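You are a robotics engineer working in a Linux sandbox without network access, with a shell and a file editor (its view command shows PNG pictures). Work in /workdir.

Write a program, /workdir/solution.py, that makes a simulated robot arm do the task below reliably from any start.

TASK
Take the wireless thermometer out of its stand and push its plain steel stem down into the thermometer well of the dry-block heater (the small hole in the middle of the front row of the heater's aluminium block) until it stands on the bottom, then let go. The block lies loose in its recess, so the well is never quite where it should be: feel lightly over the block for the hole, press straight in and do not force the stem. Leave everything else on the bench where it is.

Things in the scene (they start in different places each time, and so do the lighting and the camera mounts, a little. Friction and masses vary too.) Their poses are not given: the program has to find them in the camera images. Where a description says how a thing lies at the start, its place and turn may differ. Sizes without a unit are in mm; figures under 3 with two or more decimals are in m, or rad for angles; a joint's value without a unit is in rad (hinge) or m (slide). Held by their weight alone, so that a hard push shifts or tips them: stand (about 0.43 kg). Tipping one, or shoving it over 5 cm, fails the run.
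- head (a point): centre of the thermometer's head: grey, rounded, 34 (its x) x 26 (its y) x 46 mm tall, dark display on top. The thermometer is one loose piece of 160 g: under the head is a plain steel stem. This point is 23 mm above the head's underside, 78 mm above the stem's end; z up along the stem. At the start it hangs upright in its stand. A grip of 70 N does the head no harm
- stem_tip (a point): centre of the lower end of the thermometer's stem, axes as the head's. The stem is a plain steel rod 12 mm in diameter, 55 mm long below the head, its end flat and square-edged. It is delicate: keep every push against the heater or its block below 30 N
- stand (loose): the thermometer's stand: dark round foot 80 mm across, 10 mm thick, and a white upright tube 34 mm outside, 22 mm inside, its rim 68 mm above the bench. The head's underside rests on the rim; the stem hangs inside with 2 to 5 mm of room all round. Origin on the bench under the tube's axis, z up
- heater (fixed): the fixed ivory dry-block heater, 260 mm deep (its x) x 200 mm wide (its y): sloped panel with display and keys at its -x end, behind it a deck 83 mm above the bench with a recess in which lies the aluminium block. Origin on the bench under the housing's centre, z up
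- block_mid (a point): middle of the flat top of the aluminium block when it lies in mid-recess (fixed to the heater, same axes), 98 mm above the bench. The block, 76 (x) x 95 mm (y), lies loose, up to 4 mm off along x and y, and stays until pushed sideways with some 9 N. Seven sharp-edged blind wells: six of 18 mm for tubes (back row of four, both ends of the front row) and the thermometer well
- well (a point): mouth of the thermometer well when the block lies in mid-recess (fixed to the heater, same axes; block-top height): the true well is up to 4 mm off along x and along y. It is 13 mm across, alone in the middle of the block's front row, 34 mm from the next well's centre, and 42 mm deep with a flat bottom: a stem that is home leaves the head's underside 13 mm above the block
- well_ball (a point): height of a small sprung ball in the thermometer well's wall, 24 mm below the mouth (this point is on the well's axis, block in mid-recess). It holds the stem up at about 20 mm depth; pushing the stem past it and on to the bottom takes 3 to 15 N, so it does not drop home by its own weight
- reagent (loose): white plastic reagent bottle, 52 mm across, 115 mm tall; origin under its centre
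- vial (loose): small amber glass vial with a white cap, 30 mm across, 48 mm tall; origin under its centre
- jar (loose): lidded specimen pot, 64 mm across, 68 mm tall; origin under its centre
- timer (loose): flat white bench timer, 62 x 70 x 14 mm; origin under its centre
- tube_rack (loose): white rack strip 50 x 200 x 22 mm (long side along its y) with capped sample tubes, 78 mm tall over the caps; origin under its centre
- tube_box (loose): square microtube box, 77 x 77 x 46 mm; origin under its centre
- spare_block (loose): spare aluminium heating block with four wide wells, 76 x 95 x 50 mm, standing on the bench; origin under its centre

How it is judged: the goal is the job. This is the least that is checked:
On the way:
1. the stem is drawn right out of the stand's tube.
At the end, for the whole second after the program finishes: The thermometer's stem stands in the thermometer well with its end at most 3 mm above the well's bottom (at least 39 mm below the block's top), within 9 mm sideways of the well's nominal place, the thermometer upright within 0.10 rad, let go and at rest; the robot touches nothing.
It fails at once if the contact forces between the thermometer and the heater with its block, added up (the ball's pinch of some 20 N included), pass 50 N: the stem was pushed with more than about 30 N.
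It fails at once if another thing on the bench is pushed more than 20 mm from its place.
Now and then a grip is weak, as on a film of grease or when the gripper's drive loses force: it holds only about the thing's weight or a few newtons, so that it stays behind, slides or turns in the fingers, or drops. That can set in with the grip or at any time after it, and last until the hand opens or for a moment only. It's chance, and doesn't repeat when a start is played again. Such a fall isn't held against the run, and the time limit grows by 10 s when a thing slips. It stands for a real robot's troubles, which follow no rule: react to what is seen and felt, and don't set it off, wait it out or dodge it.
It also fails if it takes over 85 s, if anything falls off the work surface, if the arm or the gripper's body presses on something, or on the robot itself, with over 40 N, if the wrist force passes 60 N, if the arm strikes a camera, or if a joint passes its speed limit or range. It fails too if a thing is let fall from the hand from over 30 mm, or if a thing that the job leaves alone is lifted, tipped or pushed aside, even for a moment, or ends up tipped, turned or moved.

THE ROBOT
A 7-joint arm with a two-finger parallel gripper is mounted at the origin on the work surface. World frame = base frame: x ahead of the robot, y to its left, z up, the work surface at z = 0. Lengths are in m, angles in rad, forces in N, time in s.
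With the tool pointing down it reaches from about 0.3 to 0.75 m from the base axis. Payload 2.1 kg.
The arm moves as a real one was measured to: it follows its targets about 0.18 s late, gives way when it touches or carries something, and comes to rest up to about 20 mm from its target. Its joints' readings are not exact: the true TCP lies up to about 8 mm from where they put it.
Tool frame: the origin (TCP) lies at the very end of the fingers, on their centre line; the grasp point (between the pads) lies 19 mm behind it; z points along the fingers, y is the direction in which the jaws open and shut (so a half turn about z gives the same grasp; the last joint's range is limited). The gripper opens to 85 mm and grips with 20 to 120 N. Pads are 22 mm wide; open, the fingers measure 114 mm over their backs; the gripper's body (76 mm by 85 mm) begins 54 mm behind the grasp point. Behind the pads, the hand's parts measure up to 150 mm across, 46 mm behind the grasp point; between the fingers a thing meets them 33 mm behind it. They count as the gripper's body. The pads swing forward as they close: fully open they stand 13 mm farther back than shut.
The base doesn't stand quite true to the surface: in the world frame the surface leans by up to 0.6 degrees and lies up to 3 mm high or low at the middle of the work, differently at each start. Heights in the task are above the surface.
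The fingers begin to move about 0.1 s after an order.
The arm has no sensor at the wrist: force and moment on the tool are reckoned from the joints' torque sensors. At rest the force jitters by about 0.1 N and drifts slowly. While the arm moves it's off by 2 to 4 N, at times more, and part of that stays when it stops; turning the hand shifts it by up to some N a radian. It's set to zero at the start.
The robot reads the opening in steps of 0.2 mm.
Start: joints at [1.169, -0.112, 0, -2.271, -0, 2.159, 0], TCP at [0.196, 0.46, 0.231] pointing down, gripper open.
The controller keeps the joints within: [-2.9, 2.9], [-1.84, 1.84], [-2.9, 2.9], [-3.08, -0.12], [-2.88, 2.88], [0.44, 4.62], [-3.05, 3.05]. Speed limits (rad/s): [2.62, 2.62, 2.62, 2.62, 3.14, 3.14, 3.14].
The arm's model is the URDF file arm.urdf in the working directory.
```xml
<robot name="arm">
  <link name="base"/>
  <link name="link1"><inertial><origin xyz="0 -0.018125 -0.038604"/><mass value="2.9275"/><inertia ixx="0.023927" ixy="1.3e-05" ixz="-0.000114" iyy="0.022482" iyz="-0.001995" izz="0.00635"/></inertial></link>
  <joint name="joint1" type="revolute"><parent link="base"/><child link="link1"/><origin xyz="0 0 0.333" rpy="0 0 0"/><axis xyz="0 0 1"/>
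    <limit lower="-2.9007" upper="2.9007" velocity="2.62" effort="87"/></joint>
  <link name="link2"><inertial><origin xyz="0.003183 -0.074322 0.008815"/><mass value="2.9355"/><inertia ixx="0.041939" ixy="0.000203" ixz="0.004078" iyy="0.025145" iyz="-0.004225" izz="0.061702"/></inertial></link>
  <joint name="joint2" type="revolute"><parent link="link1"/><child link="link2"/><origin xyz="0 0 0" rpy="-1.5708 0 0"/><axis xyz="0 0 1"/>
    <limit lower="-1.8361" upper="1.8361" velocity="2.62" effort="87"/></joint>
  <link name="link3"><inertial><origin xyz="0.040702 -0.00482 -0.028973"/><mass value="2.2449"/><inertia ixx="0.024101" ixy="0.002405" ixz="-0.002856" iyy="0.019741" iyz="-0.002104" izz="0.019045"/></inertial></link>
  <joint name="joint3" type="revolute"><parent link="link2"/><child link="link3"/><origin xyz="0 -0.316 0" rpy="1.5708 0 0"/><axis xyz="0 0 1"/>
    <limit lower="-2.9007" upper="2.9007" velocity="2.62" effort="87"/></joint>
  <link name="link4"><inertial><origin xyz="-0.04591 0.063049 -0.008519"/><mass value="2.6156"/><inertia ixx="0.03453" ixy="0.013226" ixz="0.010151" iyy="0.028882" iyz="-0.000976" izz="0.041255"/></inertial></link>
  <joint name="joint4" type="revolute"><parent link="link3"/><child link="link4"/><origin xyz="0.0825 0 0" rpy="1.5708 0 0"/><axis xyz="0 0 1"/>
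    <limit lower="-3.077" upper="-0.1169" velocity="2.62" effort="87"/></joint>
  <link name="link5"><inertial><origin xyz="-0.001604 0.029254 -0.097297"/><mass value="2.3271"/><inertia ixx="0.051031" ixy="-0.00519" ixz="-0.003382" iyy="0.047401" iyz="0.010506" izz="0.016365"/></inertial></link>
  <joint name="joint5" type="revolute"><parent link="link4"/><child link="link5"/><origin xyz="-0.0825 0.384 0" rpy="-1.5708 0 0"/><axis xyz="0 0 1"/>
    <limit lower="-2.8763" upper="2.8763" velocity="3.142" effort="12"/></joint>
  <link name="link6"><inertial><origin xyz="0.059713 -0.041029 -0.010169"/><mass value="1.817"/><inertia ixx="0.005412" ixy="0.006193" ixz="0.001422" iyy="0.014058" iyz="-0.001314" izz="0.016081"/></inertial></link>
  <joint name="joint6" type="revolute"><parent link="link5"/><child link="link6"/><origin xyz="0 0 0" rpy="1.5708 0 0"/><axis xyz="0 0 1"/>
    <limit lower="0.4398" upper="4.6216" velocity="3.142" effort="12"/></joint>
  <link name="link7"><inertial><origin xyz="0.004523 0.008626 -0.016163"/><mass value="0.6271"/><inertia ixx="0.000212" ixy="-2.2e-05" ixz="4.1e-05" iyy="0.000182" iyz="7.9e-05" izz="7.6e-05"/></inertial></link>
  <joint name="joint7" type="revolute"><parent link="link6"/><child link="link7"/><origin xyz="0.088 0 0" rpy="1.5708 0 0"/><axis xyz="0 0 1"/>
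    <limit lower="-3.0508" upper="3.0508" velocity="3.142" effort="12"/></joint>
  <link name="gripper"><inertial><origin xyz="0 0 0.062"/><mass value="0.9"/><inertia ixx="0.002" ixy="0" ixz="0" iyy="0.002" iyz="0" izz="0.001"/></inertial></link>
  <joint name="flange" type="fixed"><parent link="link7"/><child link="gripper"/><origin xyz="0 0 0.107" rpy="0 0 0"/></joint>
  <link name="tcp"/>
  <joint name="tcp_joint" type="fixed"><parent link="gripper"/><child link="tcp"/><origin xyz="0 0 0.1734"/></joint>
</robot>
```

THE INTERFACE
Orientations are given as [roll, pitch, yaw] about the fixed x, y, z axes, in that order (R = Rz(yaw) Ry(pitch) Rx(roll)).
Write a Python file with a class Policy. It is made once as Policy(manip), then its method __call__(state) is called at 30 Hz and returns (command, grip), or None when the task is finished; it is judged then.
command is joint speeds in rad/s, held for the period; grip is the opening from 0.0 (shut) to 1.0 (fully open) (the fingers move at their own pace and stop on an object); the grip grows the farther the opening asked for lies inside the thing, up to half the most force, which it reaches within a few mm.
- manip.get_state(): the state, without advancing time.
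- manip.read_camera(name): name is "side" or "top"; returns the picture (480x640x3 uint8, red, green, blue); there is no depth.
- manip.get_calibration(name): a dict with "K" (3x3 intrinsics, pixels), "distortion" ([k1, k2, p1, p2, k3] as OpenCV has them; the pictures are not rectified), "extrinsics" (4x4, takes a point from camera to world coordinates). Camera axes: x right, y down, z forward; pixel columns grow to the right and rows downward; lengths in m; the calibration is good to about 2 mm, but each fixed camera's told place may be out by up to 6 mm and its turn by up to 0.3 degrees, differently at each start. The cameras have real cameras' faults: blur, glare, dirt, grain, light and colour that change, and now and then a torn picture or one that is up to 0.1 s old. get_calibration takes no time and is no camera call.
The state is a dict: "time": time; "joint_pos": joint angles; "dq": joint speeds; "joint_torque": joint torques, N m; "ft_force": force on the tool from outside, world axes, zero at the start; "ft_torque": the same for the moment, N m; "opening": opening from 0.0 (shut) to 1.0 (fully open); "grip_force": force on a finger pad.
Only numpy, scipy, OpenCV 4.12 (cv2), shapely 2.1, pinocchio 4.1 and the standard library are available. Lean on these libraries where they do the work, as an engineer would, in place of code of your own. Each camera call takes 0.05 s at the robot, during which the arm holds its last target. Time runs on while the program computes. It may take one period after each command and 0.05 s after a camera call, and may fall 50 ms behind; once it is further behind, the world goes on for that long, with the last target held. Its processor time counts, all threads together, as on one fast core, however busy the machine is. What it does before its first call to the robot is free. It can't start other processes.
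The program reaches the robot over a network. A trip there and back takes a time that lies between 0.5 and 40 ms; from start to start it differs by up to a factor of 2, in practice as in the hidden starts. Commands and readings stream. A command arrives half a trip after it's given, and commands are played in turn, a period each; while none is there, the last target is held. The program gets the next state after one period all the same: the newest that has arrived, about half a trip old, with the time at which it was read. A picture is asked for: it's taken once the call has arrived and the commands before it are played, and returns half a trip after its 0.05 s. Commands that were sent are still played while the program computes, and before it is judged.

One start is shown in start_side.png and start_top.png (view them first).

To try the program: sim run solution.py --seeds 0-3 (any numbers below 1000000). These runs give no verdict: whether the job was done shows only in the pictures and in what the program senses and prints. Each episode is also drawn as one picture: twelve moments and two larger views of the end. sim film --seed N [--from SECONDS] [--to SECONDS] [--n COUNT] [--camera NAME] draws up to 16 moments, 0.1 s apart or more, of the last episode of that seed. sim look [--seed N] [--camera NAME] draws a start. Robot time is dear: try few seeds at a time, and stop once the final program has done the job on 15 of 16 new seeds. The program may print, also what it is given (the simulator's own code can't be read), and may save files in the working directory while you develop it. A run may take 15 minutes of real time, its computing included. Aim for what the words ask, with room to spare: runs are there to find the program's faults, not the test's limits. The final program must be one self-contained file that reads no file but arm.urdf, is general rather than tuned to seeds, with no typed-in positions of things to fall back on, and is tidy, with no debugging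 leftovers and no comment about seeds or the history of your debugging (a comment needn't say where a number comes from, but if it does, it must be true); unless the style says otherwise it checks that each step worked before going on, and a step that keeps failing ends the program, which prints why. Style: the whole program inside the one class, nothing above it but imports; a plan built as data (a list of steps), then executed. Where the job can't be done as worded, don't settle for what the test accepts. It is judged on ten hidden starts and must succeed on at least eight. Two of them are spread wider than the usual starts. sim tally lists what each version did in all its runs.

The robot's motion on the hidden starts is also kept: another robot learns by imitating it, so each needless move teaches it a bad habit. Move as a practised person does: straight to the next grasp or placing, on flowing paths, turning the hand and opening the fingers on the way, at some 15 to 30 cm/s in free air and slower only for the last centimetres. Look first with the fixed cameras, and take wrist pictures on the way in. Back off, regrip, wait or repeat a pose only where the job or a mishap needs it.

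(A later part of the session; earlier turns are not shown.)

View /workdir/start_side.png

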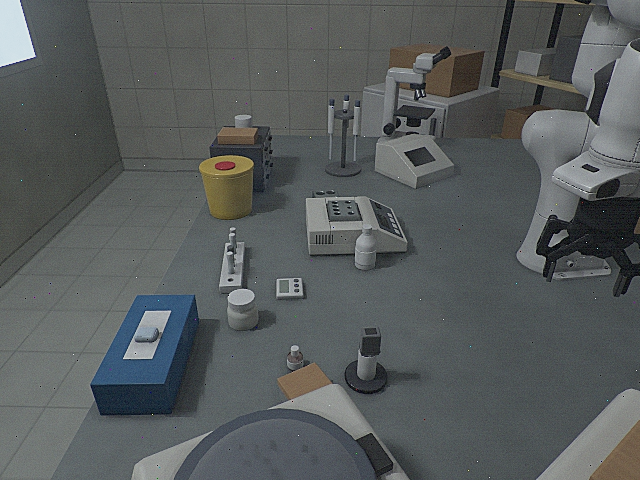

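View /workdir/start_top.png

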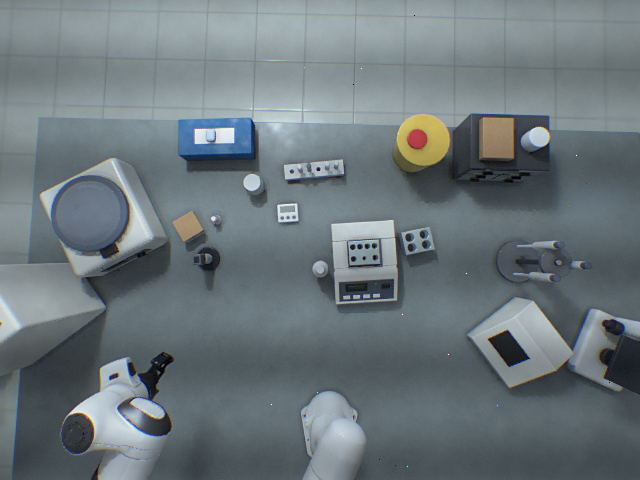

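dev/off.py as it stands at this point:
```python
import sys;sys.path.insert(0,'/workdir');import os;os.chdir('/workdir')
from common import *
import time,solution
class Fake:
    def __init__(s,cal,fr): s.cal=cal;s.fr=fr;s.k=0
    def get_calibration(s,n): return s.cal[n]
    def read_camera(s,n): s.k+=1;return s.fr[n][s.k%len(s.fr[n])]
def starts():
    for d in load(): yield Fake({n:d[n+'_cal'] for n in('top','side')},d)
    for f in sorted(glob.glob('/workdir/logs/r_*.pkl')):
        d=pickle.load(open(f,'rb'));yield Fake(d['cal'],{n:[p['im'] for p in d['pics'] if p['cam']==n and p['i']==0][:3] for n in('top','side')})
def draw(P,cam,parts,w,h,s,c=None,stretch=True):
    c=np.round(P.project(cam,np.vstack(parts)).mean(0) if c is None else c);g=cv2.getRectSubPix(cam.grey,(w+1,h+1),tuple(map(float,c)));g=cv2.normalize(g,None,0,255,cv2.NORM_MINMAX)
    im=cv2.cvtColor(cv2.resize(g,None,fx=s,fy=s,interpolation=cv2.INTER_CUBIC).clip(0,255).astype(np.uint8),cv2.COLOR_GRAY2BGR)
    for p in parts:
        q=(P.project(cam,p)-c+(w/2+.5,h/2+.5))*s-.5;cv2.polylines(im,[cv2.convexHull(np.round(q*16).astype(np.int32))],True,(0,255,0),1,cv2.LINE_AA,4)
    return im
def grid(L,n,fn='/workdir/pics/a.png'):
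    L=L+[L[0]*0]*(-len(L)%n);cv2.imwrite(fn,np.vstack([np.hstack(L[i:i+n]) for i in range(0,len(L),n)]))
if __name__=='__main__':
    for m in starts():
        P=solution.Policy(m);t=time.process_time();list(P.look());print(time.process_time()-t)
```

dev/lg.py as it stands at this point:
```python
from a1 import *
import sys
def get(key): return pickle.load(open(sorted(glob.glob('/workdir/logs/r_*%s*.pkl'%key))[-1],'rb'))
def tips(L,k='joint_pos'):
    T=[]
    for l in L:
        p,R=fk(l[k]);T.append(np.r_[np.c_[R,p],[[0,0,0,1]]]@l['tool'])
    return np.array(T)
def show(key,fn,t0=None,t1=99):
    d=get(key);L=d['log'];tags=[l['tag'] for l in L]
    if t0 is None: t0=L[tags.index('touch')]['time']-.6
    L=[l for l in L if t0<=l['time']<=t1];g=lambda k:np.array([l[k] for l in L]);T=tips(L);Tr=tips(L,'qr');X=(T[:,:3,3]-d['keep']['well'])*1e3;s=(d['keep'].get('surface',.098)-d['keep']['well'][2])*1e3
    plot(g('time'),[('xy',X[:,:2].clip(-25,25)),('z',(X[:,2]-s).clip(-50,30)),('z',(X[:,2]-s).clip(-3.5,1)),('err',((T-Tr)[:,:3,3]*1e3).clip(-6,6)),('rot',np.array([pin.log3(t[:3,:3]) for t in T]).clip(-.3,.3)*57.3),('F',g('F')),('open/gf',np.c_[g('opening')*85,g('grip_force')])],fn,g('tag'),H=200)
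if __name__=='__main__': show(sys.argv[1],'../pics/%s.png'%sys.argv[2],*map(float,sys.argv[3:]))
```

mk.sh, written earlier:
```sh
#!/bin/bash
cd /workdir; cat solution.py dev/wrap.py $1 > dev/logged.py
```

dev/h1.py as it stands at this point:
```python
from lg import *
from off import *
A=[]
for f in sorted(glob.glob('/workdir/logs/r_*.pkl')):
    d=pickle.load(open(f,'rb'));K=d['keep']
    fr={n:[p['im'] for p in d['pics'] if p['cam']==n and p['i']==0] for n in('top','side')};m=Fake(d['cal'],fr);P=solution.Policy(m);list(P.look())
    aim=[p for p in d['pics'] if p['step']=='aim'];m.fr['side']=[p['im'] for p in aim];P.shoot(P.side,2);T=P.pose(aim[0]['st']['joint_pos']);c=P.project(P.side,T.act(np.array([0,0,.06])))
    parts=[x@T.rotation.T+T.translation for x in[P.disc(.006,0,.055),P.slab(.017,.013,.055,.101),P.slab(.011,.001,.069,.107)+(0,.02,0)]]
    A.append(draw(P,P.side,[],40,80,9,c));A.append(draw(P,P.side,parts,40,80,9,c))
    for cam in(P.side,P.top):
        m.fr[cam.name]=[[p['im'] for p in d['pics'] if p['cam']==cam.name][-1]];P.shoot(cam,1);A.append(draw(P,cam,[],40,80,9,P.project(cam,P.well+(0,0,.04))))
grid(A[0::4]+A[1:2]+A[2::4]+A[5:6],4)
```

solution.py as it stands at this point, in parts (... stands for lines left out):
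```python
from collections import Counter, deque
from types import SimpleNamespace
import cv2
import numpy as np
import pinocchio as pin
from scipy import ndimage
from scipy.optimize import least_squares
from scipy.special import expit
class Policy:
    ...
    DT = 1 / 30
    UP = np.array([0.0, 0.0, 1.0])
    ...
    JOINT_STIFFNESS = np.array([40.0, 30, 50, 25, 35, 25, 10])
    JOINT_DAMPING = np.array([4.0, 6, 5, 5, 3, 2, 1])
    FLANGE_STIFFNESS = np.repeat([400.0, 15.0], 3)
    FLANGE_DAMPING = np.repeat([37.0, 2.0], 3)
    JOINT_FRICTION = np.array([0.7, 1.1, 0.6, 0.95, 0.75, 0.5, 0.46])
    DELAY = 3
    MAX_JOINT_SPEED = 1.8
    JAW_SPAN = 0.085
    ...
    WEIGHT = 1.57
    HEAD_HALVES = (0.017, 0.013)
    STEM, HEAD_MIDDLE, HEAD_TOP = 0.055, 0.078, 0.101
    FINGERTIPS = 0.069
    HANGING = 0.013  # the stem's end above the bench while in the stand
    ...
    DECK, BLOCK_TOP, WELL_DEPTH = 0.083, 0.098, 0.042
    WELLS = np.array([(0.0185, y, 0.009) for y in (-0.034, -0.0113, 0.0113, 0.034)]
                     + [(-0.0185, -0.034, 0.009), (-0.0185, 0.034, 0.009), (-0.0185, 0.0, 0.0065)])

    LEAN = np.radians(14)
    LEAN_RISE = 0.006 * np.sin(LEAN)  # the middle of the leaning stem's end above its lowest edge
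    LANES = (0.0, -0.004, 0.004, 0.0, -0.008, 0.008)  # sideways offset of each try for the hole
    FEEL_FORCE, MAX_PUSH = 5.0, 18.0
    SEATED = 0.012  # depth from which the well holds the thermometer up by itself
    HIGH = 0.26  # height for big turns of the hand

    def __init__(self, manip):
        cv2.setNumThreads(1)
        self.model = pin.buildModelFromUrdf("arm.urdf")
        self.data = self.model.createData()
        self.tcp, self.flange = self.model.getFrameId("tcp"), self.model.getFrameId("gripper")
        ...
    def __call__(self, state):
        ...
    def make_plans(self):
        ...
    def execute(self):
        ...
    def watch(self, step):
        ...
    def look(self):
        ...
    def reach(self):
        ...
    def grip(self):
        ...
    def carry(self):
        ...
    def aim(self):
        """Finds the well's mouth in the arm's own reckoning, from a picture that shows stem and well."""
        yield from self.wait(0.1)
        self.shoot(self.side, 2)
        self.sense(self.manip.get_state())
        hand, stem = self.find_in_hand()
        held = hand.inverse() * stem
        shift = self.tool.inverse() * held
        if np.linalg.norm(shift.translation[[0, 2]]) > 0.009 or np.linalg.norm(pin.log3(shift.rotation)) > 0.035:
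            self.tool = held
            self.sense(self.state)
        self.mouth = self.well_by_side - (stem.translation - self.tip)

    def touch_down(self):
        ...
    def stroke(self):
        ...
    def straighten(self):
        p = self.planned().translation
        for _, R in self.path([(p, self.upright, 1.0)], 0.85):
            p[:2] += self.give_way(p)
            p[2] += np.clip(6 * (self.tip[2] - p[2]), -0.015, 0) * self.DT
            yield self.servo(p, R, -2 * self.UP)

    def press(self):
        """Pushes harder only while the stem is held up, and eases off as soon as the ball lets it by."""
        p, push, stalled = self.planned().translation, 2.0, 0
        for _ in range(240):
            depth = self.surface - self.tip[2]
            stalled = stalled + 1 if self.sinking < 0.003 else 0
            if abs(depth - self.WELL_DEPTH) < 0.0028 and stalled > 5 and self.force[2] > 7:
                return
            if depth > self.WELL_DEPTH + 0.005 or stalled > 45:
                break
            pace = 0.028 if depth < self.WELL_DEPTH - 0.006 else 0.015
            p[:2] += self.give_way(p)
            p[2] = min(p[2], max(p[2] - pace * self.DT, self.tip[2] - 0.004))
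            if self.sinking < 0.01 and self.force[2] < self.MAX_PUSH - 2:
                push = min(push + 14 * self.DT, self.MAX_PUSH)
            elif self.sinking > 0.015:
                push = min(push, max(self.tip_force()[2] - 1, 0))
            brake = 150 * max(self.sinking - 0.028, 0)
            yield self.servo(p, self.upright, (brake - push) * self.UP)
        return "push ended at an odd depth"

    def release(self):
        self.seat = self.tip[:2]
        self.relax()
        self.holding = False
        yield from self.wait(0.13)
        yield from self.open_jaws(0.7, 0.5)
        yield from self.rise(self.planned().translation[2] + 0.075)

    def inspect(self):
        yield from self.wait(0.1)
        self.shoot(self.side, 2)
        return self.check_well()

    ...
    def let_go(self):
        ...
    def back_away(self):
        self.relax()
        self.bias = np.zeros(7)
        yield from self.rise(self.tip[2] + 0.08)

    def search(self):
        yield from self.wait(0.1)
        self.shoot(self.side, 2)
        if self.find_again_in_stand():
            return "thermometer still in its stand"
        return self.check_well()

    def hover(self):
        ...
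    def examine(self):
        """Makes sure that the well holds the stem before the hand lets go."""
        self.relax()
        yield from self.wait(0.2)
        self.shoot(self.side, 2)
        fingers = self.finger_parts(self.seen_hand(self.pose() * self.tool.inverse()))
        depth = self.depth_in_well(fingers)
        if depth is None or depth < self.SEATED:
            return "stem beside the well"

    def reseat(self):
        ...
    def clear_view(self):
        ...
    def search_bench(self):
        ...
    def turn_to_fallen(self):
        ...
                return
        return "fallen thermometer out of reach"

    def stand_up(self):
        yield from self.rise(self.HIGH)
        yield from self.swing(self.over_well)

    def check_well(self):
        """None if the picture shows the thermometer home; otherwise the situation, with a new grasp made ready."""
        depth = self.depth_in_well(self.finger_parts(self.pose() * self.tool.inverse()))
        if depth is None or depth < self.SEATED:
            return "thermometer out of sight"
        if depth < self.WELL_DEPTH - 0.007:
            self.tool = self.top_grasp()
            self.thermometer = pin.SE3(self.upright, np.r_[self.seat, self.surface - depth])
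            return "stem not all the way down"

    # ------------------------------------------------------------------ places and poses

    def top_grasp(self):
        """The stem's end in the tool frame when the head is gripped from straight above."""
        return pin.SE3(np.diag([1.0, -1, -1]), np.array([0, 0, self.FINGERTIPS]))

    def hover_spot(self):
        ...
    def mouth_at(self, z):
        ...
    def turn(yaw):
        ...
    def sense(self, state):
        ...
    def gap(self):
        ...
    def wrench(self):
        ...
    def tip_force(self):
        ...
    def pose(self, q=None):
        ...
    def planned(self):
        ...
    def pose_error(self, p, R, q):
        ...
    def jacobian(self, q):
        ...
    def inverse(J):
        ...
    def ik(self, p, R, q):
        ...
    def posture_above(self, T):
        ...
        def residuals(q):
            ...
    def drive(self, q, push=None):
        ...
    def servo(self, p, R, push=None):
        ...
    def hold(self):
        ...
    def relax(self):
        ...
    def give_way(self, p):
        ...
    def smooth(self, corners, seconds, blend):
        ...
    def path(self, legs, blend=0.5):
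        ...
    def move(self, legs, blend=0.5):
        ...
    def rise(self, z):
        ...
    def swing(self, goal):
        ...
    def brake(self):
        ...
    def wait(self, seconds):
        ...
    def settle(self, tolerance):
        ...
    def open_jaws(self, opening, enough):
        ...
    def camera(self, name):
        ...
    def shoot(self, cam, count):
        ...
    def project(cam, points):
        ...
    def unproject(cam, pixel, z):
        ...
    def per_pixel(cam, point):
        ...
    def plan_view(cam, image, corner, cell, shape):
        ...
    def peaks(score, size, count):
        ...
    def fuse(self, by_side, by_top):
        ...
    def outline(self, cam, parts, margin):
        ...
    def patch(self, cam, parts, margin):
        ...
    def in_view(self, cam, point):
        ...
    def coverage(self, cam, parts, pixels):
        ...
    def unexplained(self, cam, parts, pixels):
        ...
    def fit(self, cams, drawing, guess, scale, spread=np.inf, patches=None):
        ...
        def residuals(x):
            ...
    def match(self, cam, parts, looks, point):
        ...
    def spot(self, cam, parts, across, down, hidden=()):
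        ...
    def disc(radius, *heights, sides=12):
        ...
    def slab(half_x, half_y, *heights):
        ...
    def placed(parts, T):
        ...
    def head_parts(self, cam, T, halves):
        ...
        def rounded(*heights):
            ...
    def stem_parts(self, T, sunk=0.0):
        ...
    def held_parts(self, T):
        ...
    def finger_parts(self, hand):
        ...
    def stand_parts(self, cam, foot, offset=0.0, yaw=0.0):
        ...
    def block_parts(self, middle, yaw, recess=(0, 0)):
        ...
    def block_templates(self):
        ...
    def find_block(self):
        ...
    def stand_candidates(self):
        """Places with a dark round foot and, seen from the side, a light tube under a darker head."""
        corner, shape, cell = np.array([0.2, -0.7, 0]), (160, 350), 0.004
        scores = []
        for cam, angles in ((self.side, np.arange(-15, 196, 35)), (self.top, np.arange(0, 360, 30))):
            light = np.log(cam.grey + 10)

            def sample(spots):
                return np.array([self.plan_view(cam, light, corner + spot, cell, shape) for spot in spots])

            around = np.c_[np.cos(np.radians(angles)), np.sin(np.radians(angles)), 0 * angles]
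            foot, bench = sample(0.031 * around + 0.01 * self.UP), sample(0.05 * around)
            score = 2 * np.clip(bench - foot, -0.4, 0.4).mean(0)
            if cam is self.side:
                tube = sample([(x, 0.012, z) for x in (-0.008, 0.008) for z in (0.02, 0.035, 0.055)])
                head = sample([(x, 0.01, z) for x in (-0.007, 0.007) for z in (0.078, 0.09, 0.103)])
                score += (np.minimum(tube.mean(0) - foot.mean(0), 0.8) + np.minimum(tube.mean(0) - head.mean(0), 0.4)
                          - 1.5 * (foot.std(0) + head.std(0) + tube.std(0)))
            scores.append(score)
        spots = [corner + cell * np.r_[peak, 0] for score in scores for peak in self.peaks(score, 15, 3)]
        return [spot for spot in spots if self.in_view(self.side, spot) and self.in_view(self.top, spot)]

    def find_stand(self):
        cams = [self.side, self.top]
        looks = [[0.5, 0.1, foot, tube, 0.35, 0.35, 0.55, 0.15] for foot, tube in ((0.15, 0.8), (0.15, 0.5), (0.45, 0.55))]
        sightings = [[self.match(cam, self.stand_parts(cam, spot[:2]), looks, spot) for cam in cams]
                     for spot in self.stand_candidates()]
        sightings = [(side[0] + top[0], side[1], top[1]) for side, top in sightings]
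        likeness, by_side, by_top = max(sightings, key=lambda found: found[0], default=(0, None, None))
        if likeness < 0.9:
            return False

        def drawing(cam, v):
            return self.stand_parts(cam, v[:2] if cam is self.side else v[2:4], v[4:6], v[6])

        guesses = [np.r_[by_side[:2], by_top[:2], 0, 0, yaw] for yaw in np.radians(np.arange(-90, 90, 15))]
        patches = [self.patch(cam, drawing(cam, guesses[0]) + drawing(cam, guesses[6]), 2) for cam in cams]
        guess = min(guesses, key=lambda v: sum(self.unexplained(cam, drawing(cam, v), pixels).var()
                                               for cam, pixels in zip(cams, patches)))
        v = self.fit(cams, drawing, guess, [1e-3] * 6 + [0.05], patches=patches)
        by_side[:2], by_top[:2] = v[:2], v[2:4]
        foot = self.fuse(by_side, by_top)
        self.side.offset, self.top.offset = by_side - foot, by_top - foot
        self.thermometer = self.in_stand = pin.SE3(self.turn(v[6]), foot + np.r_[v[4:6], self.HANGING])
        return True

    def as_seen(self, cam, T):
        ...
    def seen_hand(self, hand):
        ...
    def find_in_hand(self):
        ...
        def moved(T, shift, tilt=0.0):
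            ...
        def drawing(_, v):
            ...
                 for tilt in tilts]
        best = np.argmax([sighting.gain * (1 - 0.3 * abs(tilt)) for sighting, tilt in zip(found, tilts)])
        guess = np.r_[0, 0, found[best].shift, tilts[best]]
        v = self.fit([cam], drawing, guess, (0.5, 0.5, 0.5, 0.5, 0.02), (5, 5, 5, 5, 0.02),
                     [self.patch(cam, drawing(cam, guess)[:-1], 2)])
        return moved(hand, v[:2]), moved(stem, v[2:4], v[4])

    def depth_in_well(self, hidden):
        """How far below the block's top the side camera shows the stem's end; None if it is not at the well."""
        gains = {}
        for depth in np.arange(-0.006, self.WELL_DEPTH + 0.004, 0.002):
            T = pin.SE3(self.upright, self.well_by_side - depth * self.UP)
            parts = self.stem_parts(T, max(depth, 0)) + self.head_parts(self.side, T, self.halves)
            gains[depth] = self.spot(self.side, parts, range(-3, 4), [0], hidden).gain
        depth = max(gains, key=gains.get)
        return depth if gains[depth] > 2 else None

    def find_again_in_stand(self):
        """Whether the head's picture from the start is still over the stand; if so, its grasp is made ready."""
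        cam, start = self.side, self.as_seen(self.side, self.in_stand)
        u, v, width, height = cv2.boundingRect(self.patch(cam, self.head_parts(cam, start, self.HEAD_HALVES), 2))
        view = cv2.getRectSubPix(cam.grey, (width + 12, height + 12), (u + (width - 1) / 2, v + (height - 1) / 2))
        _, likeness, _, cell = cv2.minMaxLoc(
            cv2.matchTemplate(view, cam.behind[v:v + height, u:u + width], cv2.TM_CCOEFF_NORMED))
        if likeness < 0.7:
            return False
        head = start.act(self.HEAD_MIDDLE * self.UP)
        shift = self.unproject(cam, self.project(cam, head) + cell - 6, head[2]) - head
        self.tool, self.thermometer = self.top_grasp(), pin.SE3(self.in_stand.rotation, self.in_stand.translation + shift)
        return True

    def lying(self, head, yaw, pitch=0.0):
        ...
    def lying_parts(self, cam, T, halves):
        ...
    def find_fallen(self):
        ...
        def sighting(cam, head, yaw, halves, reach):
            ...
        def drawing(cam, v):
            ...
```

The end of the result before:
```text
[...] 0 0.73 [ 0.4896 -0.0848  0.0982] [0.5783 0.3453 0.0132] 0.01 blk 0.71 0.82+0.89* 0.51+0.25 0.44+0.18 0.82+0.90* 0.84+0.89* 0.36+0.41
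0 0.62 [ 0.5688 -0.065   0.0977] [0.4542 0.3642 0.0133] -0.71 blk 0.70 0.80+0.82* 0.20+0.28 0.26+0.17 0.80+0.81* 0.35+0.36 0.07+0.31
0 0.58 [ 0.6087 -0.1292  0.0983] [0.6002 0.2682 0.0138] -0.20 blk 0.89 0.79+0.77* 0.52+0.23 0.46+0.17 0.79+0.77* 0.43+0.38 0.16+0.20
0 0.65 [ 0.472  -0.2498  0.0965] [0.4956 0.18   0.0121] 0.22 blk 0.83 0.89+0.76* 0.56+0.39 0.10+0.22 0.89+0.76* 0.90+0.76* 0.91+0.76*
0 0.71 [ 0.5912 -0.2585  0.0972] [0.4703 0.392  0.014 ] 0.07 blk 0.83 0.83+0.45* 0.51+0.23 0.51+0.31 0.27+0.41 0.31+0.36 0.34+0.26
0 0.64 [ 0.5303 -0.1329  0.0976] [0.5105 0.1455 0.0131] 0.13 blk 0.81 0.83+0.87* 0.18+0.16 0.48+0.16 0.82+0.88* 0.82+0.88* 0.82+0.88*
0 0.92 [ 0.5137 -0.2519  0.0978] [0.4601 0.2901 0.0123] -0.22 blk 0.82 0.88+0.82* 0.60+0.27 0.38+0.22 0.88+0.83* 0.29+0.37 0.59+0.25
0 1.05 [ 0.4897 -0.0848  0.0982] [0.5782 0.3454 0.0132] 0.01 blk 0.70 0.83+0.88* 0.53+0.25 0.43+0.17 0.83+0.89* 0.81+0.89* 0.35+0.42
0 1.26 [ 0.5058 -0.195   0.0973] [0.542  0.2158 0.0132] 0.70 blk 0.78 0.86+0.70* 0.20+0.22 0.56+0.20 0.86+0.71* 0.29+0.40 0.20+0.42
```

```bash
cd /workdir; sed -i 's/if likeness < 0.9:/if likeness < 1.0:/; s/self.peaks(score, 15, 3)/self.peaks(score, 25, 2)/' solution.py; cd dev; cat > o3.py <<'E'
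from off import *
from lg import *
class P2(solution.Policy):
    def spot(s,*a):
        r=super().spot(*a);s.gs.append(r.gain);return r
A=[]
for f in sorted(glob.glob('/workdir/logs/r_*.pkl'))[int(sys.argv[1]):]:
    d=pickle.load(open(f,'rb'));L=d['log']
    fr={n:[p['im'] for p in d['pics'] if p['cam']==n and p['i']==0][:3] for n in('top','side')};m=Fake(d['cal'],fr);P=P2(m);P.gs=[];P.sense(L[0]);list(P.look());o=[]
    S=[p for p in d['pics'] if p['cam']=='side']
    for p in (S[3],S[-1]):
        m.fr['side']=[p['im']];P.shoot(P.side,1);P.tool=pin.SE3(p['tool']);P.sense(p['st']);P.gs=[];t=time.process_time();F=P.finger_parts(P.seen_hand(P.pose()*P.tool.inverse()));P.gs=[];dp=P.depth_in_well(F)
        o.append('%s max %.1f'%(dp and round(dp*1e3),max(P.gs)))
    print(f[-10:],L[-1]['tag'],o,np.round(P.gs[::2],0),'%.2f'%(time.process_time()-t),P.find_again_in_stand())
E
OMP_NUM_THREADS=1 python3 o3.py 0
```

```text
Error:   File ../arm.urdf does not exist
         at line 58 in /project/urdfdom/urdf_parser/src/model.cpp
Traceback (most recent call last):
  File "/workdir/dev/o3.py", line 2, in <module>
    from lg import *
  File "/workdir/dev/lg.py", line 1, in <module>
    from a1 import *
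  File "/workdir/dev/a1.py", line 4, in <module>
    M=pin.buildModelFromUrdf('../arm.urdf');D=M.createData();f=M.getFrameId('tcp')
ValueError: The file ../arm.urdf does not contain a valid URDF model.
```

```bash
cd /workdir/dev; sed -i "s#'../arm.urdf'#'/workdir/arm.urdf'#" a1.py; OMP_NUM_THREADS=1 python3 o3.py 0
```

```text
3_7009.pkl stroke ['-6 max 15.2', '-6 max 6.4'] [ 6.  5.  4.  4.  4.  4.  2. -0. -1. -2. -2. -4. -7.] 0.05 False
3_7011.pkl release ['-6 max 7.9', '42 max 25.0'] [11. 12. 12. 12. 13. 14. 15. 17. 19. 19. 20. 21. 25.] 0.04 False
3_7012.pkl release ['-6 max 4.3', '42 max 16.9'] [ 6.  7.  7.  8.  9. 10. 11. 13. 14. 15. 15. 16. 17.] 0.04 False
_10357.pkl release ['-6 max 38.8', '30 max 46.4'] [25. 25. 23. 21. 18. 18. 23. 35. 44. 46. 43. 39. 41.] 0.04 False
_10358.pkl press ['-6 max 7.0', '20 max 12.1'] [10. 11. 11. 11. 11. 12. 12. 12.  9.  6.  4.  3.  2.] 0.03 False
_10361.pkl press ['18 max 44.5', '24 max 60.0'] [25. 29. 34. 38. 41. 44. 51. 60. 58. 56. 54. 51. 46.] 0.06 False
_10362.pkl release ['-6 max 6.8', '42 max 23.1'] [11. 12. 11. 11. 12. 14. 15. 16. 16. 18. 20. 22. 23.] 0.04 False
```

```bash
cd /workdir/dev; cat > o4.py <<'E'
from off import *
from lg import *
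A=[]
for f in sorted(glob.glob('/workdir/logs/r_*.pkl'))[int(sys.argv[1]):]:
    d=pickle.load(open(f,'rb'));L=d['log']
    fr={n:[p['im'] for p in d['pics'] if p['cam']==n and p['i']==0][:3] for n in('top','side')};m=Fake(d['cal'],fr);P=solution.Policy(m);P.sense(L[0]);list(P.look());o=[]
    p=[p for p in d['pics'] if p['cam']=='side'][-1];cam=P.side
    m.fr['side']=[p['im']];P.shoot(P.side,1);P.tool=pin.SE3(p['tool']);P.sense(p['st']);t=time.process_time();F=P.finger_parts(P.seen_hand(P.pose()*P.tool.inverse()))
    def dr(depth,x):
        T=pin.SE3(P.upright,P.well_by_side-depth*P.UP+x*P.across);return P.stem_parts(T,max(depth,0))+P.head_parts(cam,T,P.halves)+F
    px=P.patch(cam,[np.vstack(dr(0,0)[:-3]+dr(.042,0)[:-3])],3);ds=np.arange(-.006,.046,.003)
    G=np.array([[P.unexplained(cam,dr(z,x),px).var() for z in ds] for x in(-.003,0,.003)]);none=P.unexplained(cam,F,px).var();i,j=np.unravel_index(G.argmin(),G.shape)
    print(f[-10:],L[-1]['tag'],round(ds[j]*1e3),i,(G.min(0)/none).round(2),'%.2f %.2f'%(none,time.process_time()-t))
    A.append(draw(P,cam,dr(ds[j],(i-1)*.003),40,70,9,P.project(cam,P.well_by_side+(0,0,.06))))
grid(A,4)
E
OMP_NUM_THREADS=1 python3 o4.py 0
```

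View /workdir/pics/a.png

```text
3_7009.pkl stroke -6 0 [0.53 0.56 0.58 0.59 0.6  0.61 0.61 0.63 0.7  0.83 0.96 1.05 1.12 1.15 1.25 1.4  1.5  1.52] 0.21 0.08
3_7011.pkl release 42 2 [0.74 0.73 0.74 0.73 0.72 0.73 0.73 0.72 0.7  0.66 0.59 0.52 0.49 0.47 0.41 0.4  0.29 0.39] 0.47 0.08
3_7012.pkl release 42 1 [0.82 0.81 0.8  0.8  0.8  0.79 0.77 0.75 0.73 0.67 0.56 0.48 0.43 0.4  0.37 0.36 0.32 0.39] 0.46 0.08
_10357.pkl release 45 1 [0.79 0.8  0.81 0.81 0.75 0.64 0.61 0.57 0.51 0.38 0.27 0.22 0.18 0.2  0.23 0.23 0.17 0.17] 0.59 0.07
_10358.pkl press 15 0 [0.62 0.6  0.58 0.57 0.56 0.53 0.5  0.48 0.48 0.49 0.58 0.74 0.88 0.93 0.98 1.01 1.03 1.04] 0.23 0.07
_10361.pkl press 24 2 [0.63 0.61 0.59 0.57 0.55 0.52 0.48 0.44 0.39 0.3  0.25 0.28 0.31 0.34 0.36 0.4  0.44 0.49] 0.46 0.07
_10362.pkl release 42 2 [0.7  0.66 0.69 0.69 0.68 0.66 0.62 0.59 0.58 0.58 0.58 0.56 0.55 0.51 0.43 0.41 0.35 0.45] 0.57 0.07
```

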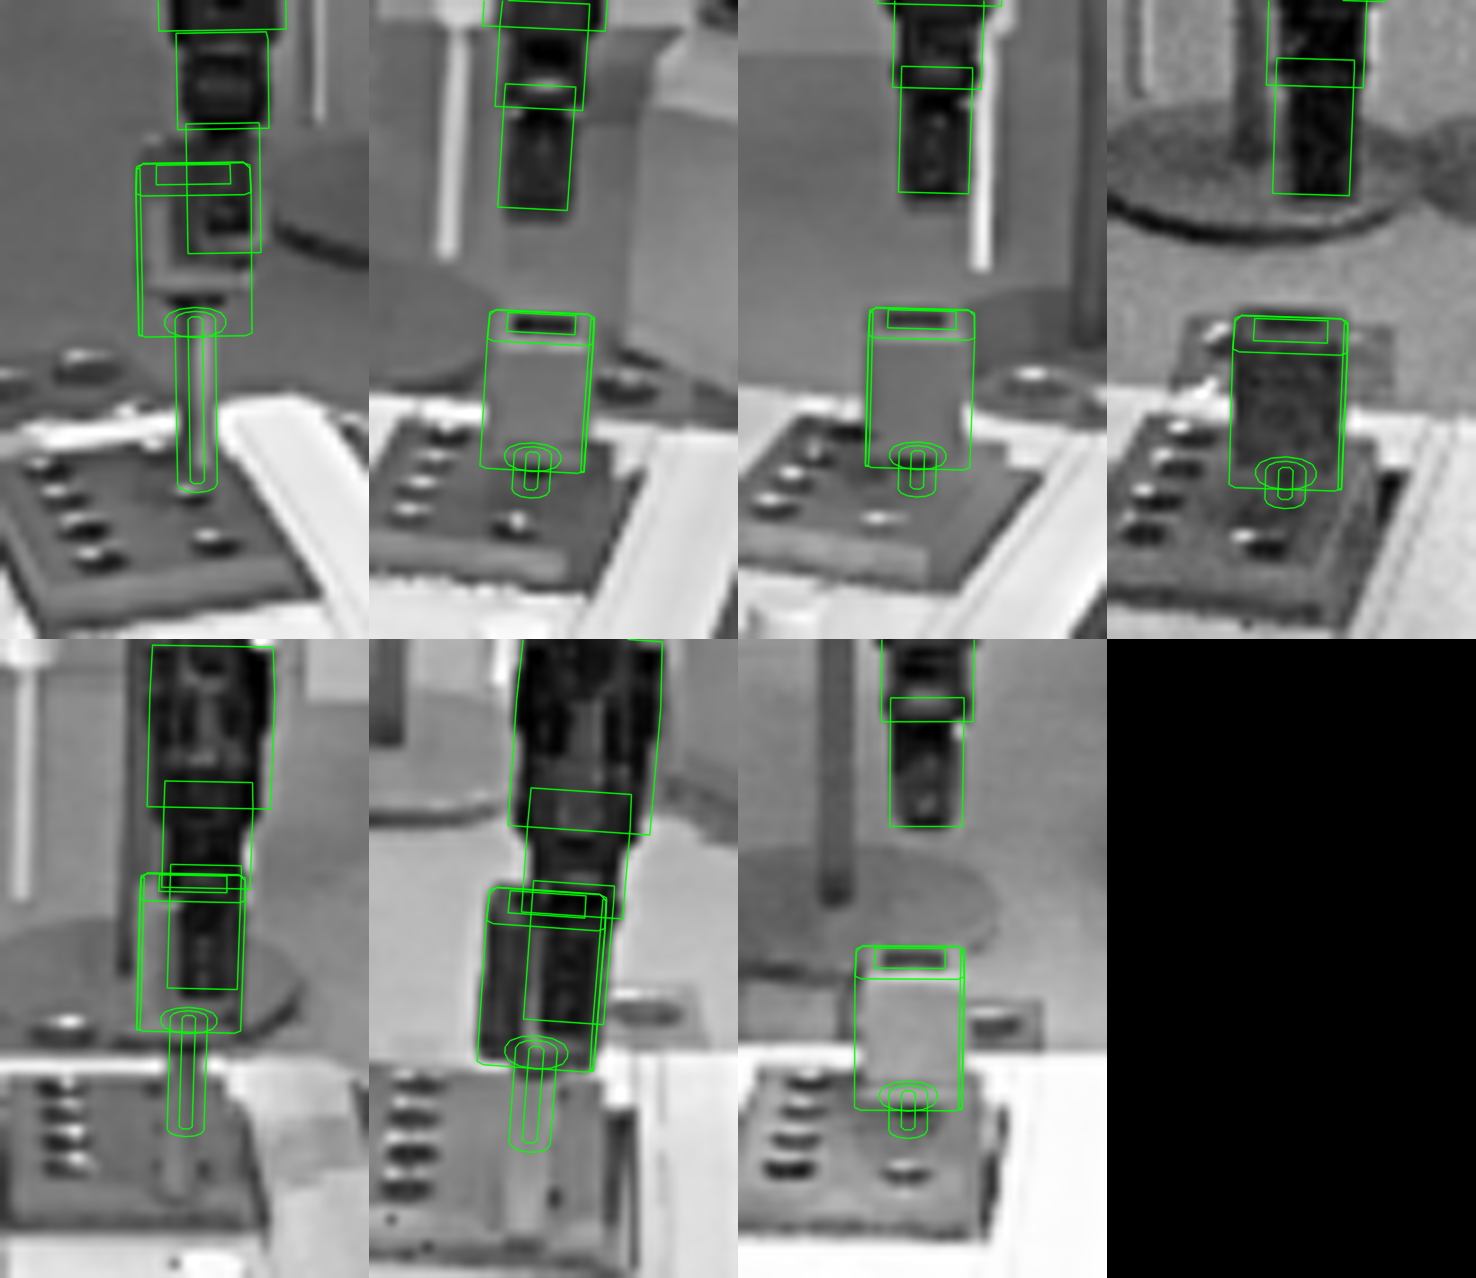

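```bash
cd /workdir; python3 - <<'E'
s=open('solution.py').read()
def rep(a,b):
    global s
    assert s.count(a)==1,(s.count(a),a);s=s.replace(a,b)
a=s.index("    def depth_in_well");b=s.index("    def find_again_in_stand")
s=s[:a]+'''    def find_at_well(self):
        """The depth of the stem's end by the side camera, and whether a thermometer is seen there at all."""
        cam = self.side
        fingers = self.finger_parts(self.seen_hand(self.pose() * self.tool.inverse()))

        def drawing(depth, aside=0.0):
            T = pin.SE3(self.upright, self.well_by_side - depth * self.UP + aside * self.across)
            return self.stem_parts(T, max(depth, 0)) + self.head_parts(cam, T, self.halves)

        pixels = self.patch(cam, [np.vstack(drawing(0.0) + drawing(self.WELL_DEPTH))], 3)
        misfit, depth = min((self.unexplained(cam, drawing(depth, aside) + fingers, pixels).var(), depth)
                            for depth in np.arange(-0.006, 0.046, 0.003) for aside in (-0.003, 0, 0.003))
        return depth, misfit < 0.58 * self.unexplained(cam, fingers, pixels).var()

'''+s[b:]
a=s.index("    def check_well");b=s.index("    # ------------------------------------------------------------------ places")
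s=s[:a]+'''    def check_well(self, enough):
        """None if the picture shows the stem deep enough; otherwise the situation, with a new grasp made ready."""
        depth, seen = self.find_at_well()
        if not seen or depth < self.SEATED:
            return "thermometer out of sight"
        if depth < enough:
            self.tool = self.top_grasp()
            self.thermometer = pin.SE3(self.upright, np.r_[self.seat, self.surface - depth])
            return "stem not all the way down"

'''+s[b:]
rep('''        fingers = self.finger_parts(self.seen_hand(self.pose() * self.tool.inverse()))
        depth = self.depth_in_well(fingers)
        if depth is None or depth < self.SEATED:
''','''        depth, _ = self.find_at_well()
        if depth < self.SEATED:
''')
rep('''        self.shoot(self.side, 2)
        return self.check_well()
''','''        self.shoot(self.side, 2)
        return self.check_well(self.PAST_BALL)
''')
rep("        return self.check_well()\n","        return self.check_well(np.inf)\n")
rep("    HIGH = 0.26","    PAST_BALL = 0.028  # depth from which only the bottom can stop a firm push\n    HIGH = 0.26")
rep("if depth > self.WELL_DEPTH + 0.005 or stalled > 45:","if depth > self.WELL_DEPTH + 0.03 or stalled > (10 if self.force[2] > self.MAX_PUSH else 60):")
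rep('''self.force[2] < self.MAX_PUSH - 2:
                push = min(push + 14 * self.DT, self.MAX_PUSH)''','''self.force[2] < self.MAX_PUSH:
                push = min(push + 14 * self.DT, self.MAX_PUSH + 2)''')
rep("5.0, 18.0","5.0, 17.5")
rep('''            yield self.servo(p, R, -2 * self.UP)
''','''            yield self.servo(p, R, -2 * self.UP)
        self.seat = self.tip[:2]
''')
rep('''        self.seat = self.tip[:2]
        self.relax()''','''        self.relax()''')
open('solution.py','w').write(s)
E
dev/mk.sh; sim run dev/logged.py --seeds 1,3,6,7 | cut -c1-150 || true
```

```text
seed 1: ran (15.83 s, 1.06 s of it while the program computed)
  peaks (forces smoothed over 0.04 s; joint_speed as a share of its limit): {'wrist_N': 8.9, 'joint_speed': 0.29}
  printed:
    The thermometer stands in its well.
    log /workdir/logs/r_1799219711_15214.pkl
seed 3: ran (25.32 s, 1.22 s of it while the program computed)
  peaks (forces smoothed over 0.04 s; joint_speed as a share of its limit): {'wrist_N': 6.92, 'joint_speed': 0.28}
  printed:
    10.3 s, touch_down: hole not found
    15.4 s, stroke: hole not found
    The thermometer stands in its well.
    log /workdir/logs/r_1799219711_15212.pkl
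seed 6: ran (15.49 s, 0.85 s of it while the program computed)
  peaks (forces smoothed over 0.04 s; joint_speed as a share of its limit): {'wrist_N': 6.98, 'joint_speed': 0.39}
  printed:
    The thermometer stands in its well.
    log /workdir/logs/r_1799219711_15216.pkl
seed 7: ran (15.84 s, 0.8 s of it while the program computed)
  peaks (forces smoothed over 0.04 s; joint_speed as a share of its limit): {'wrist_N': 6.53, 'joint_speed': 0.42}
  printed:
    The thermometer stands in its well.
    log /workdir/logs/r_1799219711_15213.pkl
seed 1 drawn, picture: /workdir/pics/film_20_1.png
seed 3 drawn, picture: /workdir/pics/film_20_3.png
seed 6 drawn, picture: /workdir/pics/film_20_6.png
seed 7 drawn, picture: /workdir/pics/film_20_7.png
4 run
```

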